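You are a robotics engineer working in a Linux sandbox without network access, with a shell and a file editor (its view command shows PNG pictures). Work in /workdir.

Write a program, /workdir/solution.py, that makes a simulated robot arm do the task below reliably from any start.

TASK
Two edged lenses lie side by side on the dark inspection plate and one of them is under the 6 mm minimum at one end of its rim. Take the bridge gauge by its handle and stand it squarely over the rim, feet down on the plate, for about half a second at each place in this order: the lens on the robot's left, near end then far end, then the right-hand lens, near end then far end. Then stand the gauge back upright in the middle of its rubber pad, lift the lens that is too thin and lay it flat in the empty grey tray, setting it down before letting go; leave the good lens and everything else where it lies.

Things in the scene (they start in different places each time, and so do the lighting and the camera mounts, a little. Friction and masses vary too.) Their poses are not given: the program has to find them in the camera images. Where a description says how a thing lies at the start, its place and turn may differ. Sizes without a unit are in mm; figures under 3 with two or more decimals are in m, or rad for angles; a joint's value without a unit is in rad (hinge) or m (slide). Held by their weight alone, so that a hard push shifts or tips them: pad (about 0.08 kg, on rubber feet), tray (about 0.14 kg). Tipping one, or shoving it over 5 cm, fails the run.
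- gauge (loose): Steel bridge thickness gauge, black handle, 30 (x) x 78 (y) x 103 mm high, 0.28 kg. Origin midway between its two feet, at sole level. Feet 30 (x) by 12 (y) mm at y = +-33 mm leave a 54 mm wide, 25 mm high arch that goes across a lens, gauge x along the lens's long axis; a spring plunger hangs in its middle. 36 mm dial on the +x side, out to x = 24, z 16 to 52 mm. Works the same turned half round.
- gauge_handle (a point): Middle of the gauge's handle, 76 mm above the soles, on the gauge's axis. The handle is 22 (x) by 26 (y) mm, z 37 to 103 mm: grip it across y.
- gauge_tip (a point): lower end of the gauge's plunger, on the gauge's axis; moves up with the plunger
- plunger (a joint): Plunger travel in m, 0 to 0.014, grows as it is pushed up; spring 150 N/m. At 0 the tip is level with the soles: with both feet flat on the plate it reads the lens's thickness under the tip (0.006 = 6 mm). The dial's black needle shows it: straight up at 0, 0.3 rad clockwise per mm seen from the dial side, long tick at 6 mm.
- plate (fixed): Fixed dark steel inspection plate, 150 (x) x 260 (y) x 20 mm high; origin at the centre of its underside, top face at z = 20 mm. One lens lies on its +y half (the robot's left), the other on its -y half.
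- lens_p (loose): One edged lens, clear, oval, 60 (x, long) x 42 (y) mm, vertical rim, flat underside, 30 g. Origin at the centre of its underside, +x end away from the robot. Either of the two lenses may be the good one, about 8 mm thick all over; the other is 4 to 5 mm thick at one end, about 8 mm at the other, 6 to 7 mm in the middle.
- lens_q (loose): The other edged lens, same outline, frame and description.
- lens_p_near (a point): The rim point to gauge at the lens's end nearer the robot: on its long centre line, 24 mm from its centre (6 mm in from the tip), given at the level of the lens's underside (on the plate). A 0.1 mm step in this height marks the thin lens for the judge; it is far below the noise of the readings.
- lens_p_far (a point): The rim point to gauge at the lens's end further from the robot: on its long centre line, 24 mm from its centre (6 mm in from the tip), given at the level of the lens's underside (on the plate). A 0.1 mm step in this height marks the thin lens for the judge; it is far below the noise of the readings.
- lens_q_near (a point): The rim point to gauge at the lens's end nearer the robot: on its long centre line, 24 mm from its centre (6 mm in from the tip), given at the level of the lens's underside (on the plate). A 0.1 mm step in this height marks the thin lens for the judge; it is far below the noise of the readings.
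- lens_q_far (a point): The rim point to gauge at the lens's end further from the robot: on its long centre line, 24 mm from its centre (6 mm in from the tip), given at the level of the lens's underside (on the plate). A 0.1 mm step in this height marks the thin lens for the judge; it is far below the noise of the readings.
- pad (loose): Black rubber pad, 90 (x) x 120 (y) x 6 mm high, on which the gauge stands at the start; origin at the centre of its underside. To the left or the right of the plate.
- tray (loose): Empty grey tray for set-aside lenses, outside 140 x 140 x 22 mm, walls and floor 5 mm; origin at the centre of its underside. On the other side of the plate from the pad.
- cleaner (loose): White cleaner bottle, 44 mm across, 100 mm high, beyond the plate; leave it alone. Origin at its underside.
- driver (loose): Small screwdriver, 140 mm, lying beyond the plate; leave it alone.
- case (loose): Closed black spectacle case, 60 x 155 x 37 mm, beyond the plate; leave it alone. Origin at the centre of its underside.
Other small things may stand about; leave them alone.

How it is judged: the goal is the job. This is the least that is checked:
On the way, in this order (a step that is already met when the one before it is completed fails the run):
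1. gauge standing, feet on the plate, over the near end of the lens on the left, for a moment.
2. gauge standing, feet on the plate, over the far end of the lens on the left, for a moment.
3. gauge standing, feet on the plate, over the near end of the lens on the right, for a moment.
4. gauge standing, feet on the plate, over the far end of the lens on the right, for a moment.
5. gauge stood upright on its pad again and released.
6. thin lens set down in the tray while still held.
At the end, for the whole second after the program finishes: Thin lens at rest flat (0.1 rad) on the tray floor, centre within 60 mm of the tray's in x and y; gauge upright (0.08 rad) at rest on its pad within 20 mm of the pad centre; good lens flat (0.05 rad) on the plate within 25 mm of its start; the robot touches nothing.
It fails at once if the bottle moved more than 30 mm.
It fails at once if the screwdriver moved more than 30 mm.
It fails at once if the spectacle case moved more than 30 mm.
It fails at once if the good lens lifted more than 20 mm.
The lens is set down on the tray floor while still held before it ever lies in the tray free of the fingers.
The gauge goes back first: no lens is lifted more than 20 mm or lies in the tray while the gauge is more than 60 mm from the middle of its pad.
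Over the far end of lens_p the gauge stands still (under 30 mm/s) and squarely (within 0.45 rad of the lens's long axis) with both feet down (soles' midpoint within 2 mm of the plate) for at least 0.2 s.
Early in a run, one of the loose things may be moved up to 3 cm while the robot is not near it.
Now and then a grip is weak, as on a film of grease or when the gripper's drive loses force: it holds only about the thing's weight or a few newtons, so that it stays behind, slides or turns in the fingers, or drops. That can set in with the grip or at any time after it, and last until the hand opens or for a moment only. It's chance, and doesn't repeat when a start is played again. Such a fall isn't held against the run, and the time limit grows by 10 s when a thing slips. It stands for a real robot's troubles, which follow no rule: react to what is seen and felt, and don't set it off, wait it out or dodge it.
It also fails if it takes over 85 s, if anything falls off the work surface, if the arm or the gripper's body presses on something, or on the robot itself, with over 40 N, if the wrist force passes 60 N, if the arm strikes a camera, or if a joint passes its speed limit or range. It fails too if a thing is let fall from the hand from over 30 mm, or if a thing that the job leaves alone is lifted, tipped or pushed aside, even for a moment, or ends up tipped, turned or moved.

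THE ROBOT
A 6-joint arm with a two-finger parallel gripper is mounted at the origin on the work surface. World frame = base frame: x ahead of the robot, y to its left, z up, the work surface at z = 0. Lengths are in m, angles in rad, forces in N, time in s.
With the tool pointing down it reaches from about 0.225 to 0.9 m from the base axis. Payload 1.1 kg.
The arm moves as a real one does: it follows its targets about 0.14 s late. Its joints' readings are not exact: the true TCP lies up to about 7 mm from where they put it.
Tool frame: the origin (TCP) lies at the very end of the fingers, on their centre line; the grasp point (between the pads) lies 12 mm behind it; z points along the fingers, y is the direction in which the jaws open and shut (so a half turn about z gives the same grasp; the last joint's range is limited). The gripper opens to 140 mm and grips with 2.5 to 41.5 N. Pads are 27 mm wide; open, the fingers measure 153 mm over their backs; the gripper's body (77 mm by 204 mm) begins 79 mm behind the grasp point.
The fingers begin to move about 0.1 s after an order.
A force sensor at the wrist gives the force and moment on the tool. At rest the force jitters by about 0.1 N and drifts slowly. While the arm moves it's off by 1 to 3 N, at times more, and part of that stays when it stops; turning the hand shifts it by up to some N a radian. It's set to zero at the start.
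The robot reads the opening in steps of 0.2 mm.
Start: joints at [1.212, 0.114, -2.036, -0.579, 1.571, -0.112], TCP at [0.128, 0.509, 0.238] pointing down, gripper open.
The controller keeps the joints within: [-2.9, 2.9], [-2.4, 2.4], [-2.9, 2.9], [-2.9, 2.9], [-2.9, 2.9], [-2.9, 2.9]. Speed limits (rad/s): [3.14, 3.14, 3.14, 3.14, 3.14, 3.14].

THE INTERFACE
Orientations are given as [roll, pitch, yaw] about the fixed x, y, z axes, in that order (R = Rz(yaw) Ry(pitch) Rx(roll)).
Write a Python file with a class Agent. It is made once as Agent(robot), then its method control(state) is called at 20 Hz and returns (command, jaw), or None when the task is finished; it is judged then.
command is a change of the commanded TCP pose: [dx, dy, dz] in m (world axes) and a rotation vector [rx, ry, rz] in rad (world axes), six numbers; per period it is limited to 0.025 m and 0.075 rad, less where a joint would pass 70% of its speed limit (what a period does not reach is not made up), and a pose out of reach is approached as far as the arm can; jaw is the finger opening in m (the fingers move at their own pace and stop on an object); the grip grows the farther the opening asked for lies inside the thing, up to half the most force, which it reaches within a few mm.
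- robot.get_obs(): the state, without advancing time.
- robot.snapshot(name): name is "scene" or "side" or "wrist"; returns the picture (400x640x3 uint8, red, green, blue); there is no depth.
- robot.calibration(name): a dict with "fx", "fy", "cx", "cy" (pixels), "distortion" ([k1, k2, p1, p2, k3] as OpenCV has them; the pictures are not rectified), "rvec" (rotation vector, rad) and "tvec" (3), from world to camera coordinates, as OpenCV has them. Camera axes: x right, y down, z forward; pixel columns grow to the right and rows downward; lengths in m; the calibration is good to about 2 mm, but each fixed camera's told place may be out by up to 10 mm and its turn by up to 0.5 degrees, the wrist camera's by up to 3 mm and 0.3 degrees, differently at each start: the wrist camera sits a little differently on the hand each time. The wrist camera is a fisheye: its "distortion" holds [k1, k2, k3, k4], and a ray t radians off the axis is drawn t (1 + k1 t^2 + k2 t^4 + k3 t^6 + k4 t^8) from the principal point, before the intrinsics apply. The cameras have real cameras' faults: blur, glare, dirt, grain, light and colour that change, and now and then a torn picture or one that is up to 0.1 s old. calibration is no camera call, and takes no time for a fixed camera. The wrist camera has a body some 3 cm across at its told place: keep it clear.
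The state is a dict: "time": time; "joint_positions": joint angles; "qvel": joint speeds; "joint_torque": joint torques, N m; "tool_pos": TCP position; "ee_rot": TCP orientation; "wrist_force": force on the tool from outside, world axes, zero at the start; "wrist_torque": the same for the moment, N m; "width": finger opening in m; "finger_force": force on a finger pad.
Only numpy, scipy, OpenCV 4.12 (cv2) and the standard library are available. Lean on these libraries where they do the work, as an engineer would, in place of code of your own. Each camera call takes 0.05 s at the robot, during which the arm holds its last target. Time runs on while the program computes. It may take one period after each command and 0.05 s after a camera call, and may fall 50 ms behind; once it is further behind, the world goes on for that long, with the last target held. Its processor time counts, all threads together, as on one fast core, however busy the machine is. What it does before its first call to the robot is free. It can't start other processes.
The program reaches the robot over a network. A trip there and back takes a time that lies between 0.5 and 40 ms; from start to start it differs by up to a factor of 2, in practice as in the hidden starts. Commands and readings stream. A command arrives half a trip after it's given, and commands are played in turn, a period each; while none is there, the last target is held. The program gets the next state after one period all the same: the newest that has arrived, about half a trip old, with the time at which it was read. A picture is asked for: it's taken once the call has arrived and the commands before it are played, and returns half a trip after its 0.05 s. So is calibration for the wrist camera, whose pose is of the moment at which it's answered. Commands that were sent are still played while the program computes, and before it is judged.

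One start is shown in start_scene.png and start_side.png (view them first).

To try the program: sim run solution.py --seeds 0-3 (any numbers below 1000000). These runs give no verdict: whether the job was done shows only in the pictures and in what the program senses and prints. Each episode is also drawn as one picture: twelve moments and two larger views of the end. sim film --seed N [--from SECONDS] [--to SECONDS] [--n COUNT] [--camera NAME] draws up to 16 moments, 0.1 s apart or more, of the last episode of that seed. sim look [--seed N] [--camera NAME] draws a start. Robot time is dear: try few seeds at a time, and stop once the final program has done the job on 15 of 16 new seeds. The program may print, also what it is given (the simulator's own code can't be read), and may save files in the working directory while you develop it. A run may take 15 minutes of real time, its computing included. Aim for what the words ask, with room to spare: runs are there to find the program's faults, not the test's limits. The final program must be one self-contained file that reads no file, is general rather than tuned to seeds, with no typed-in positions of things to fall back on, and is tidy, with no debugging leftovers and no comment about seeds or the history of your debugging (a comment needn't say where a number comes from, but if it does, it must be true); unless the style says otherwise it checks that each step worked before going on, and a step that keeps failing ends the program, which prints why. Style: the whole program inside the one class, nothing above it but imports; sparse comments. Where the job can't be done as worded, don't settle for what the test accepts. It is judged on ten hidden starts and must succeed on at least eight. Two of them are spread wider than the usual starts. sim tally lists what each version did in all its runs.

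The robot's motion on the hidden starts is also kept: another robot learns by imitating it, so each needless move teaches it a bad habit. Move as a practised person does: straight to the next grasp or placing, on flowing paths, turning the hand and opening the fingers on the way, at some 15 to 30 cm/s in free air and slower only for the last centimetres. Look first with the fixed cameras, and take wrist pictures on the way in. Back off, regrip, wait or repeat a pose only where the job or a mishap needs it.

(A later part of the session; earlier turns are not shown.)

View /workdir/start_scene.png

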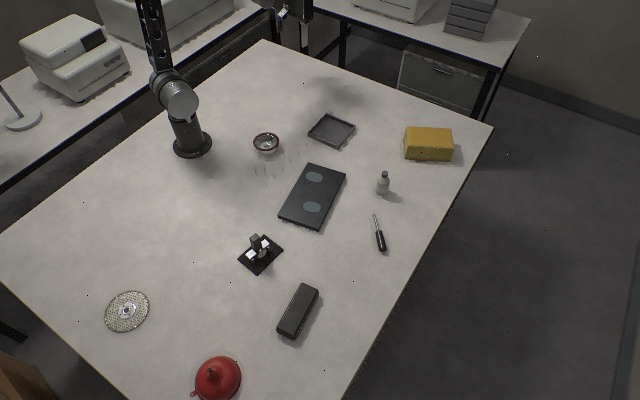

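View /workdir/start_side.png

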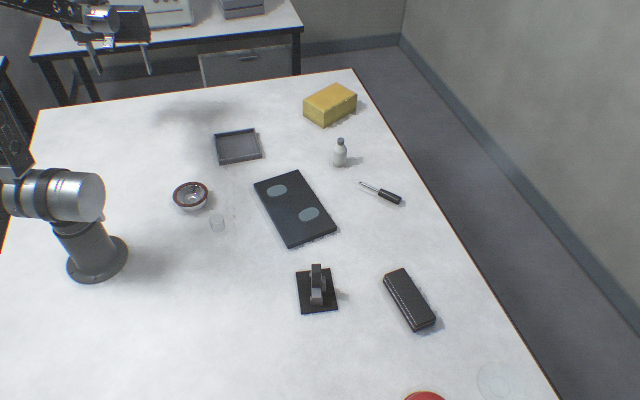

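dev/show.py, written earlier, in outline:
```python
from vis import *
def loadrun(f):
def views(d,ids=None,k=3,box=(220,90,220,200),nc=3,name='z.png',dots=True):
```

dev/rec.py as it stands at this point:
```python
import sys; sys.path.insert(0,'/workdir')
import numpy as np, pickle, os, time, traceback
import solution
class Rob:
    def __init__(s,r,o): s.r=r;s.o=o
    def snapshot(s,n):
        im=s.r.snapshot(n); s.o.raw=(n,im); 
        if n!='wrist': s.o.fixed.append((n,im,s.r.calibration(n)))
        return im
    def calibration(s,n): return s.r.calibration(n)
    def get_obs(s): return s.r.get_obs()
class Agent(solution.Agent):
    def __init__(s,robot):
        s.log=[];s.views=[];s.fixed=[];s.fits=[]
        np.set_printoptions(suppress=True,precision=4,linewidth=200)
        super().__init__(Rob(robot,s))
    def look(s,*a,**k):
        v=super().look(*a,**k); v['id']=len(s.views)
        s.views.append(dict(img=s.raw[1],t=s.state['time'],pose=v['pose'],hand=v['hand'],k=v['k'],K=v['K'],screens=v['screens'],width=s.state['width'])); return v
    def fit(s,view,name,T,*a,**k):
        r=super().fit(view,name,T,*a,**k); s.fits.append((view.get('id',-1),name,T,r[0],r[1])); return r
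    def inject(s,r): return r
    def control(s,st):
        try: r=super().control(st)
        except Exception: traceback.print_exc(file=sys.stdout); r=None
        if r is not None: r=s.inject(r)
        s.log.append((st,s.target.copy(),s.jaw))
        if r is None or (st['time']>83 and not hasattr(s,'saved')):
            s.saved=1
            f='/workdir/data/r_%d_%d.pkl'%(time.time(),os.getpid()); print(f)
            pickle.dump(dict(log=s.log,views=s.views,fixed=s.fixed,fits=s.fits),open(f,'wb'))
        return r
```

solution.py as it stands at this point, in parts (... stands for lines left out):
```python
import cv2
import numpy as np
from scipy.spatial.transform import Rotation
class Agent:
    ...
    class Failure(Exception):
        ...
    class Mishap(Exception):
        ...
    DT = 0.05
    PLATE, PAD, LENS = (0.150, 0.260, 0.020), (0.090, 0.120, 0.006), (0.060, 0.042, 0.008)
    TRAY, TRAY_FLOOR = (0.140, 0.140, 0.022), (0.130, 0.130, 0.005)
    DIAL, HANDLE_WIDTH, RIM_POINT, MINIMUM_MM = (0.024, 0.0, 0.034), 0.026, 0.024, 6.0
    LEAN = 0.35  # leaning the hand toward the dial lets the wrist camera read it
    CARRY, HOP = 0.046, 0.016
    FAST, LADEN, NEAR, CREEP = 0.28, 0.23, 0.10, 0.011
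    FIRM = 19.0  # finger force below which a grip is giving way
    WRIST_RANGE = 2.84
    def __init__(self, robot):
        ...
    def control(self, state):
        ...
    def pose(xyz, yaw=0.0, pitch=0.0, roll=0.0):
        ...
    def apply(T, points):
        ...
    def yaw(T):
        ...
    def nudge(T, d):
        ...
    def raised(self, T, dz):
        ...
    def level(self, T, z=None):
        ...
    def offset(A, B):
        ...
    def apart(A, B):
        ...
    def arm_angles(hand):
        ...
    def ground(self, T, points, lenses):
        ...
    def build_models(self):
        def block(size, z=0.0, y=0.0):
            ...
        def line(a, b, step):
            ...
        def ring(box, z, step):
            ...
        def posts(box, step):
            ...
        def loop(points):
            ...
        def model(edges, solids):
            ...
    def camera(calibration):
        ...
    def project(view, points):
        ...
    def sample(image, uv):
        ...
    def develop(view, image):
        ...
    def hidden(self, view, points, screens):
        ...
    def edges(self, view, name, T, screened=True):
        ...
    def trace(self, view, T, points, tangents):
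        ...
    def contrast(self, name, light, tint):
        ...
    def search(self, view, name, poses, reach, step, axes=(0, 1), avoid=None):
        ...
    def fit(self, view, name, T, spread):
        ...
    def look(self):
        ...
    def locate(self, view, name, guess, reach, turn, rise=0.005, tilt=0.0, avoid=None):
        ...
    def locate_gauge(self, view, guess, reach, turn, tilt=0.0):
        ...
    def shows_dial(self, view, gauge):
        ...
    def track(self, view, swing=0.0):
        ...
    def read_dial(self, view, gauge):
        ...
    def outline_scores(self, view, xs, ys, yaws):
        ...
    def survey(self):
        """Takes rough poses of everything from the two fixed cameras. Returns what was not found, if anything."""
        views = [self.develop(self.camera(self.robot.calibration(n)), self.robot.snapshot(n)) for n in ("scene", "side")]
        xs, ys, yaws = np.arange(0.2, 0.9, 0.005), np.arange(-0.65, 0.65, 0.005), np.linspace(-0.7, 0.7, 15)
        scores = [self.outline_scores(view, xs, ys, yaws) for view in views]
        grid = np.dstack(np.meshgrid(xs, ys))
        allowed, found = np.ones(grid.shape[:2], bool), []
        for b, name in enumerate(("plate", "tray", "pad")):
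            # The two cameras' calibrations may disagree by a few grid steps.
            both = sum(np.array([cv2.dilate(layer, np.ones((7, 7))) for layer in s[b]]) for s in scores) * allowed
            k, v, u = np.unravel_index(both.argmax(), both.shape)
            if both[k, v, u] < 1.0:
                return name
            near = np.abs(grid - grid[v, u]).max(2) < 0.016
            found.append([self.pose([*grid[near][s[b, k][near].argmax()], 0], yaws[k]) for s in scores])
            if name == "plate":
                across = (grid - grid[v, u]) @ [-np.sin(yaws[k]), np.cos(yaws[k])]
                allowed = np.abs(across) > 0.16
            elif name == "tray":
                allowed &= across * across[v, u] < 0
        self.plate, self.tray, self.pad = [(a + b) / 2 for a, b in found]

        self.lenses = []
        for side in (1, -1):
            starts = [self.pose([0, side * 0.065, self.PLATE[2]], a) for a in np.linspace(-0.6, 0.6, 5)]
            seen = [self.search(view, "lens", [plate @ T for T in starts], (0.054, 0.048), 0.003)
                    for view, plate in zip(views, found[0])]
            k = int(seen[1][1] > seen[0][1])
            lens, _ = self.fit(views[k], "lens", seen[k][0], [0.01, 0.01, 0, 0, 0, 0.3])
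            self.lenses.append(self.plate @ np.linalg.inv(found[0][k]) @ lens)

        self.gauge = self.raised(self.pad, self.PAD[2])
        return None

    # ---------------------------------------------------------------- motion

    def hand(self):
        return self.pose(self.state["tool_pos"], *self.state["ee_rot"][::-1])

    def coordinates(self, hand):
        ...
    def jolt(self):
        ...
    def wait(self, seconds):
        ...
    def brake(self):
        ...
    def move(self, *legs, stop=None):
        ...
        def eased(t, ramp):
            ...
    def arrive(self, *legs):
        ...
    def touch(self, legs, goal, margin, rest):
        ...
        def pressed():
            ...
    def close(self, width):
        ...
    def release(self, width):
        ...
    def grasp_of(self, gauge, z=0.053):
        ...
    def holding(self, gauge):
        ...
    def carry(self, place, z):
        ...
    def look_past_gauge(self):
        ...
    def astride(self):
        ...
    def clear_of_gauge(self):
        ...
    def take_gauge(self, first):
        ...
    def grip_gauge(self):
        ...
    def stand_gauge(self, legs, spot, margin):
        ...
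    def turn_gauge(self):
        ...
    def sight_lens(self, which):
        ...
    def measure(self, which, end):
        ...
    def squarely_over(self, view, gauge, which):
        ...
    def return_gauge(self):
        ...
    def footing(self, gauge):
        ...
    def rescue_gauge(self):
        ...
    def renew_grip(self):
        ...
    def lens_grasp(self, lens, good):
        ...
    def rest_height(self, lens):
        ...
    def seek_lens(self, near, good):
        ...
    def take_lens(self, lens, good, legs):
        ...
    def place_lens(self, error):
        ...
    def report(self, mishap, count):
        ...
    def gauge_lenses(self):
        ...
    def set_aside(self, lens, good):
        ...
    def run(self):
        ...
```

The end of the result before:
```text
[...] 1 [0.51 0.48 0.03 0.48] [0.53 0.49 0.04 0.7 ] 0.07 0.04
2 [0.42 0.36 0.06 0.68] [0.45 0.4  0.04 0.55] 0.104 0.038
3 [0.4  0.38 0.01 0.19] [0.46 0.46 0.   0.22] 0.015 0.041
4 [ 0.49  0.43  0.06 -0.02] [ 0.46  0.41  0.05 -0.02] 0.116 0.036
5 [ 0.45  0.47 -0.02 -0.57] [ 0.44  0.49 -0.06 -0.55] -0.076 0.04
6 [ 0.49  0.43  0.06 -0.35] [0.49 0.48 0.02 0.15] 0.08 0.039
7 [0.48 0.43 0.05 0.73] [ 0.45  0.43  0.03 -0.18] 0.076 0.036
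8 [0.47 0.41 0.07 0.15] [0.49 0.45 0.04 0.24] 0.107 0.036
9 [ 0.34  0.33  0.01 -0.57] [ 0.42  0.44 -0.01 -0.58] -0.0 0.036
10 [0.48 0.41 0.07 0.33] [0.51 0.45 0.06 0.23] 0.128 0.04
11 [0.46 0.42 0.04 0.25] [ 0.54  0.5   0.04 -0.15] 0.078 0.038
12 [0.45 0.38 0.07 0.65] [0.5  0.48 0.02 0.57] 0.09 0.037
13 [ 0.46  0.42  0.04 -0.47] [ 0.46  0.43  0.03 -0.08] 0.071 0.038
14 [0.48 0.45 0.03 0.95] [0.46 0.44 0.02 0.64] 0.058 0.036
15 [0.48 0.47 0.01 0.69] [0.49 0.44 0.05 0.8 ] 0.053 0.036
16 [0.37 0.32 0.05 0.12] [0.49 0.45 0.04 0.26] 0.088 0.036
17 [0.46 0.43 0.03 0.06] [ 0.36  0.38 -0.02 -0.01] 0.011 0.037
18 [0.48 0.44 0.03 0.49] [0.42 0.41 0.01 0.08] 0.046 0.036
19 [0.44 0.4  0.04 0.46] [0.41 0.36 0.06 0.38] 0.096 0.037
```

```bash
cd /workdir; python3 - <<'E'
s=open('solution.py').read()
s=s.replace('''        self.gauge = self.raised(self.pad, self.PAD[2])
        return None
''','''        # The gauge's facing: the side on which its outline matches better and the dial's place is bright.
        rim = self.DIAL + np.array([(x, y, z) for x in (-0.006, -0.002) for y in (-0.011, 0, 0.011) for z in (-0.004, 0.008)])
        ratings, places = [0.04, 0.0], [[], []]
        for view, pad in zip(views, found[2]):
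            for k in (0, 1):
                starts = [pad @ self.pose([0, 0, self.PAD[2]], k * np.pi + a) for a in np.linspace(-0.3, 0.3, 5)]
                gauge, score = self.search(view, "gauge", starts, 0.028, 0.002)
                ratings[k] += score + 0.08 * self.sample(view["light"], self.project(view, self.apply(gauge, rim))[None]).mean()
                places[k].append(self.pad @ np.linalg.inv(pad) @ gauge)
        self.gauge = self.level(np.mean(places[np.argmax(ratings)], 0))
        self.plate, self.tray, self.pad = [self.level(T) for T in (self.plate, self.tray, self.pad)]
        return None
''')
open('solution.py','w').write(s)
E
cd dev; cat > t1.py <<'E'
from show import *
np.set_printoptions(suppress=True,linewidth=200,precision=2)
for i in range(20):
    d=load(i)
    class R:
        def snapshot(s,n): return d[n][1][1]
        def calibration(s,n): return d[n][0]
    A.robot=R();A.survey();print(i,fmt(A.gauge),fmt(A.pad))
def view(d,i):
    v=dict(d['views'][i]);H,b=v['screens'][0];b=b.copy();b[-1,1,0]=.005;v['screens']=[(H,b)];return A.develop(v,v['img'])
for n in ('9408','9407'):
    d=loadrun(n);v=view(d,1);G=[f[3] for f in d['fits'] if f[0]==1][0]
    G,q=A.fit(v,'gauge',A.level(G),[.005,.005,.004,0,0,.02]);A.grip=np.linalg.inv(v['hand'])@G;print(q,A.fit(v,'dial',G@A.pose(A.DIAL),[0,.001,.001,0,0,0])[1])
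    for i in range(1,8):
        v=view(d,i)
        for sw in (0,.5):
            t0=time.time();g,m=A.track(v,sw);t=time.time()-t0
            print(i,sw,m,None if g is None else (1000*A.offset(v['hand']@A.grip,g),round(A.read_dial(v,g),2)),round(t,3))
E
python3 t1.py
```

```text
0 [383.4 325.3   6.    0.    0.   42.5] [382.5 342.5   0.    0.    0.   20. ]
1 [ 581.  -301.9    6.     0.     0.   -35. ] [ 565.  -287.5    0.     0.     0.   -20. ]
2 [ 556.7 -344.2    6.     0.     0.     5. ] [ 560. -350.    0.    0.    0.  -10.]
3 [550.3 278.6   6.    0.    0.   37.5] [557.5 267.5   0.    0.    0.   30. ]
4 [584.6 253.6   6.    0.    0.   22.5] [580.  252.5   0.    0.    0.   30. ]
5 [ 537.3 -246.6    6.     0.     0.   279.2] [ 547.5 -245.     0.     0.     0.   -20. ]
6 [437.1 401.5   6.    0.    0.   -7.5] [445. 410.   0.   0.   0. -30.]
7 [474.6 390.5   6.    0.    0.    7.5] [480. 390.   0.   0.   0.  30.]
8 [508.8 412.3   6.    0.    0.  -35. ] [515.  417.5   0.    0.    0.  -20. ]
9 [509.  349.8   6.    0.    0.  296.7] [525.  372.5   0.    0.    0.  -10. ]
10 [604.6 250.5   6.    0.    0.  -20. ] [602.5 255.    0.    0.    0.  -20. ]
11 [417.7 260.5   6.    0.    0.    2.5] [420.  272.5   0.    0.    0.   10. ]
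12 [385.7 364.5   6.    0.    0.  -22.5] [382.5 360.    0.    0.    0.    0. ]
13 [460.5 380.5   6.    0.    0.    0. ] [467.5 372.5   0.    0.    0.    0. ]
14 [ 416.  -357.6    6.     0.     0.   -12.5] [ 430.  -347.5    0.     0.     0.   -20. ]
15 [526.  368.8   6.    0.    0.   12.5] [522.5 372.5   0.    0.    0.  -10. ]
16 [408.8 366.9   6.    0.    0.    2.5] [412.5 370.    0.    0.    0.   10. ]
17 [431.7 266.5   6.    0.    0.   22.5] [432.5 270.    0.    0.    0.    0. ]
18 [518.8 381.9   6.    0.    0.   35. ] [517.5 382.5   0.    0.    0.   20. ]
19 [ 554.8 -281.3    6.     0.     0.    15. ] [ 560.  -282.5    0.     0.     0.     0. ]
0.8735632183908046 0.9791666666666666
1 0 False (array([-0.53,  0.28, -0.93,  6.09, -5.88, -9.93]), np.float64(0.1)) 0.007
1 0.5 False (array([-0.53,  0.28, -0.93,  6.09, -5.88, -9.93]), np.float64(0.1)) 0.017
2 0 False (array([ 1.21,  0.05,  0.53,  0.71, -6.08, 10.99]), np.float64(-0.0)) 0.008
2 0.5 False (array([ 1.21,  0.05,  0.53,  0.71, -6.08, 10.99]), np.float64(-0.0)) 0.018
3 0 False (array([  0.96,   0.14,  -0.32,   1.12, -22.34,  23.87]), np.float64(7.0)) 0.008
3 0.5 False (array([  0.96,   0.14,  -0.32,   1.12, -22.34,  23.87]), np.float64(7.0)) 0.017
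4 0 False (array([  0.32,   0.41,   0.01,   3.42, -14.05,   3.51]), np.float64(3.5)) 0.007
4 0.5 False (array([  0.32,   0.41,   0.01,   3.42, -14.05,   3.51]), np.float64(3.5)) 0.017
5 0 False (array([ 0.31, -0.15, -0.52,  3.02, -5.81,  6.35]), np.float64(7.5)) 0.008
5 0.5 False (array([ 0.31, -0.15, -0.52,  3.02, -5.81,  6.35]), np.float64(7.5)) 0.018
6 0 False (array([-0.08, -0.14, -0.28,  1.27, -2.62, -1.85]), np.float64(7.6)) 0.007
6 0.5 False (array([-0.08, -0.14, -0.28,  1.27, -2.62, -1.85]), np.float64(7.6)) 0.017
7 0 False (array([  1.97,   0.24,   0.59,   4.95, -30.74,  13.04]), np.float64(-0.0)) 0.007
7 0.5 False (array([  1.97,   0.24,   0.59,   4.95, -30.74,  13.04]), np.float64(-0.0)) 0.017
0.8607594936708861 1.0
1 0 False (array([  0.08,  -0.04,  -1.35,   6.13, -20.88,   2.71]), np.float64(-0.0)) 0.007
1 0.5 False (array([  0.08,  -0.04,  -1.35,   6.13, -20.88,   2.71]), np.float64(-0.0)) 0.018
2 0 True (array([  2.96,  -0.1 , -15.44,   1.1 ,  -4.85,  15.51]), np.float64(-0.0)) 0.007
2 0.5 True (array([  2.96,  -0.1 , -15.44,   1.1 ,  -4.85,  15.51]), np.float64(-0.0)) 0.018
3 0 True (array([  2.84,   0.13, -15.3 ,   3.13,  -3.  ,  15.02]), np.float64(6.5)) 0.007
3 0.5 True (array([  2.84,   0.13, -15.3 ,   3.13,  -3.  ,  15.02]), np.float64(6.5)) 0.018
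4 0 True (array([  3.18,   0.11, -15.52,   3.45, -24.14,  -1.53]), np.float64(0.2)) 0.007
4 0.5 True (array([  3.55,   0.1 , -15.32,   3.57, -30.05,   1.05]), np.float64(0.1)) 0.018
5 0 True (array([  3.13,  -0.17, -15.21,   1.81,  -4.87,   8.94]), np.float64(3.6)) 0.007
5 0.5 True (array([  3.13,  -0.17, -15.21,   1.81,  -4.87,   8.94]), np.float64(3.6)) 0.018
6 0 True (array([  3.23,  -0.18, -15.51,  -0.23, -25.03,   4.84]), np.float64(0.1)) 0.008
6 0.5 True (array([  3.39,  -0.14, -15.41,   0.79, -28.08,   4.68]), np.float64(0.1)) 0.018
7 0 True (array([  3.63,  -0.24, -14.85,  -1.44, -23.72,  10.75]), np.float64(0.1)) 0.008
7 0.5 True (array([  3.63,  -0.24, -14.85,  -1.44, -23.72,  10.75]), np.float64(0.1)) 0.017
```

```bash
cd /workdir; python3 - <<'E'
s=open('dev/rec.py').read()
s=s.replace('''    def inject(s,r): return r
''','''    def inject(s,r): return r
    def locate(s,view,name,guess,*a,**k):
        r=super().locate(view,name,guess,*a,**k); e=s.offset(guess,r[0])*1000
        s.note('%s[%.0f %.0f %.0f y%.0f q%.2f]'%(name,e[0],e[1],e[2],e[5],r[1])); return r
    def note(s,x): s.notes=getattr(s,'notes','')+x+' '
    def touch(s,legs,goal,*a):
        r=yield from super().touch(legs,goal,*a)
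        print('  %.1f'%s.state['time'],getattr(s,'notes',''),'TOUCH dz=%.1f'%(1000*(s.state['tool_pos'][2]-goal[2,3])),'MISS' if r is None else ''); s.notes=''; s.unl=r or 0
        return r
    def read_dial(s,v,g):
        r=super().read_dial(v,g); s.note('dial %.1f(F%.1f)'%(r,s.state['wrist_force'][2]-s.unl)); return r
''').replace("print(f)","print(getattr(s,'notes',''),f)")
open('dev/rec.py','w').write(s)
E
sim run dev/rec.py --seeds 1,3,5,9
```

```text
seed 1: ran (32.4 s, 0.26 s of it while the program computed)
  peaks (forces smoothed over 0.04 s; joint_speed as a share of its limit): {'wrist_N': 17.62, 'joint_speed': 0.27}
  printed:
    5.9 s: the grip gave way.
      8.1 gauge[-7 2 3 y23 q0.88] pad[-4 -2 1 y-36 q0.96]  TOUCH dz=-9.0 
      12.4 gauge[0 0 4 y-2 q0.96] plate[-0 3 1 y-33 q1.00] lens[-6 -1 0 y44 q1.00]  TOUCH dz=3.6 
      14.4 dial 7.2(F7.6) dial 7.2(F7.6) lens[0 0 -0 y3 q1.00] lens[-2 -3 -0 y16 q1.00]  TOUCH dz=0.3 
      17.5 dial 3.5(F8.7) dial 3.5(F8.7) plate[0 0 1 y-1 q0.99] lens[1 0 -0 y12 q0.92]  TOUCH dz=-0.4 
      19.5 dial 7.5(F9.3) dial 7.5(F9.2) lens[-1 -0 -0 y-26 q0.91] lens[-4 -0 -0 y-9 q1.00]  TOUCH dz=0.3 
      22.8 dial 7.6(F8.2) dial 7.6(F8.1) pad[0 4 1 y24 q0.97]  TOUCH dz=3.7 
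    Near and far end in mm: left 7.2, 3.5; right 7.5, 7.6.
      26.7 lens[-1 1 -0 y-11 q1.00]  TOUCH dz=-1.0 
      30.0 tray[19 -7 3 y-12 q0.99]  TOUCH dz=3.8 
    The left lens lies in the tray.
    lens[-2 11 -0 y28 q1.00]  /workdir/data/r_1799221108_12054.pkl
seed 3: ran (51.6 s, 0.38 s of it while the program computed)
  peaks (forces smoothed over 0.04 s; joint_speed as a share of its limit): {'wrist_N': 18.77, 'joint_speed': 0.43}
  printed:
      7.1 gauge[-3 -1 2 y2 q0.80] gauge[3 1 2 y-0 q0.96] pad[-3 -0 2 y55 q1.00]  TOUCH dz=-0.1 
      16.7 gauge[-4 -0 -4 y-20 q0.91] pad[3 1 0 y6 q0.93] plate[4 4 1 y18 q0.76] lens[-4 -4 0 y-51 q1.00]  TOUCH dz=2.5 
      18.6 dial 7.1(F8.3) dial 7.1(F8.2) lens[1 0 0 y7 q1.00] lens[-3 -8 0 y-86 q1.00]  TOUCH dz=0.3 
      21.6 dial 3.1(F9.4) dial 3.1(F9.7) plate[1 0 1 y1 q0.83] lens[0 1 -0 y5 q0.98]  TOUCH dz=-1.0 
    22.4 s: the hand bumped into something.
      24.8 dial 7.5(F11.1) dial 7.5(F11.2) lens[-4 -0 0 y-25 q0.91] lens[-7 -0 0 y-26 q0.98] plate[-0 0 0 y-0 q0.90] lens[2 0 -0 y41 q0.94]  TOUCH dz=-0.3 
    25.6 s: the hand bumped into something.
      26.8 dial 7.6(F11.1) dial 7.5(F11.0) lens[-3 -0 0 y-26 q0.88] lens[-0 -0 0 y3 q0.96]  TOUCH dz=1.1 
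      30.1 gauge[-1 0 1 y-8 q0.85] plate[-0 0 -0 y1 q0.97] lens[2 0 -0 y42 q0.96]  TOUCH dz=-0.3 
    30.9 s: the hand bumped into something.
      33.4 dial 7.6(F11.2) dial 7.6(F11.1) lens[-3 -0 0 y-44 q0.88] lens[0 0 0 y-9 q1.00] plate[-0 0 0 y-1 q0.95] lens[2 0 0 y47 q0.98]  TOUCH dz=-0.0 
    34.1 s: the hand met something early.
      35.4 dial 7.6(F10.8) dial 7.6(F11.1) lens[-0 -0 0 y-1 q1.00] lens[0 -0 0 y4 q0.98]  TOUCH dz=1.3 
      38.7 gauge[-0 -0 1 y-4 q0.85] plate[0 -0 -0 y0 q0.92] lens[-1 -0 -0 y6 q0.94]  TOUCH dz=0.3 
      42.0 dial 7.5(F10.2) dial 7.5(F10.2) pad[-3 0 0 y-6 q0.97]  TOUCH dz=1.7 
    Near and far end in mm: left 7.1, 3.1; right 7.6, 7.5.
      45.7 lens[-1 -1 0 y30 q1.00]  TOUCH dz=0.8 
      49.2 tray[16 1 3 y-14 q0.88]  TOUCH dz=1.4 
    The left lens lies in the tray.
    lens[-1 8 -0 y10 q1.00]  /workdir/data/r_1799221113_12055.pkl
seed 5: ran (31.83 s, 0.33 s of it while the program computed)
  peaks (forces smoothed over 0.04 s; joint_speed as a share of its limit): {'wrist_N': 18.83, 'joint_speed': 0.26}
  printed:
      9.8 gauge[-2 -4 -3 y-36 q0.85] pad[1 -5 -1 y18 q0.96] plate[4 -5 -1 y-2 q1.00] lens[-1 -3 0 y-118 q0.96]  TOUCH dz=1.1 
      11.6 dial 7.7(F8.4) dial 7.6(F8.4) lens[0 0 0 y9 q1.00] lens[-3 -3 0 y54 q0.98]  TOUCH dz=0.3 
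      14.6 dial 7.3(F6.6) dial 7.3(F8.6) plate[1 0 0 y0 q1.00] lens[1 1 0 y-28 q1.00]  TOUCH dz=0.0 
    15.5 s: the hand met something early.
      18.1 dial 7.0(F8.3) dial 6.8(F8.9) lens[-0 0 0 y-31 q1.00] lens[-6 1 0 y-20 q0.98] plate[0 -0 0 y-0 q1.00] lens[-3 -0 0 y23 q1.00]  TOUCH dz=0.2 
      21.9 dial 3.5(F7.7) dial 3.5(F9.0) pad[-0 -1 1 y6 q0.97]  TOUCH dz=1.0 
    Near and far end in mm: left 7.6, 7.3; right 6.9, 3.5.
      25.2 lens[-3 1 0 y-4 q1.00]  TOUCH dz=4.4 
      29.4 tray[-14 5 1 y11 q0.92]  TOUCH dz=0.9 
    The right lens lies in the tray.
    lens[-0 7 0 y8 q1.00]  /workdir/data/r_1799221096_12053.pkl
seed 9: ran (47.82 s, 0.51 s of it while the program computed)
  peaks (forces smoothed over 0.04 s; joint_speed as a share of its limit): {'wrist_N': 15.82, 'joint_speed': 0.53}
  printed:
      8.3 gauge[-25 -16 0 y599 q0.86] pad[13 -10 1 y-23 q1.00] gauge[-5 -2 1 y-5 q0.77] gauge[5 2 1 y-5 q0.93] pad[-2 -4 -0 y-1 q0.96]  TOUCH dz=0.2 
    17.2 s: the gauge has moved in the fingers.
      18.5 gauge[-5 -3 -7 y-22 q0.88] pad[2 3 -0 y-4 q0.99]  TOUCH dz=2.6 
      21.6 gauge[-0 -0 2 y-2 q0.79] plate[6 -14 1 y-2 q1.00] lens[-0 3 0 y3 q0.96]  TOUCH dz=1.7 
    22.3 s: the hand met something early.
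      25.0 dial 7.5(F9.9) dial 7.6(F9.7) lens[1 0 0 y-10 q1.00] lens[0 -6 -0 y184 q1.00] plate[0 0 0 y-0 q1.00] lens[-0 -0 0 y23 q0.98]  TOUCH dz=0.3 
      28.3 dial 7.7(F9.2) dial 7.7(F9.4) plate[1 0 0 y-3 q0.98] lens[0 1 0 y-28 q1.00]  TOUCH dz=0.2 
    29.0 s: the hand met something early.
      30.6 dial 6.9(F9.5) dial 7.0(F9.7) lens[-0 -0 0 y-18 q1.00] lens[-1 1 0 y-8 q0.96]  TOUCH dz=1.5 
      34.0 gauge[0 0 1 y-6 q0.91] plate[1 -0 -0 y0 q0.99] lens[-2 0 0 y4 q1.00]  TOUCH dz=0.0 
      38.3 dial 3.7(F7.0) dial 3.6(F8.7) pad[-1 -2 2 y-3 q1.00]  TOUCH dz=1.3 
    Near and far end in mm: left 7.5, 7.7; right 6.9, 3.6.
      42.4 lens[-4 0 0 y9 q1.00]  TOUCH dz=1.3 
      45.3 tray[17 -0 -2 y-1 q0.88]  TOUCH dz=2.4 
    The right lens lies in the tray.
    lens[-2 8 -0 y8 q1.00]  /workdir/data/r_1799221111_12057.pkl
seed 1 drawn, picture: /workdir/pics/film_28_1.png
seed 3 drawn, picture: /workdir/pics/film_28_3.png
seed 5 drawn, picture: /workdir/pics/film_28_5.png
seed 9 drawn, picture: /workdir/pics/film_28_9.png
4 run
```

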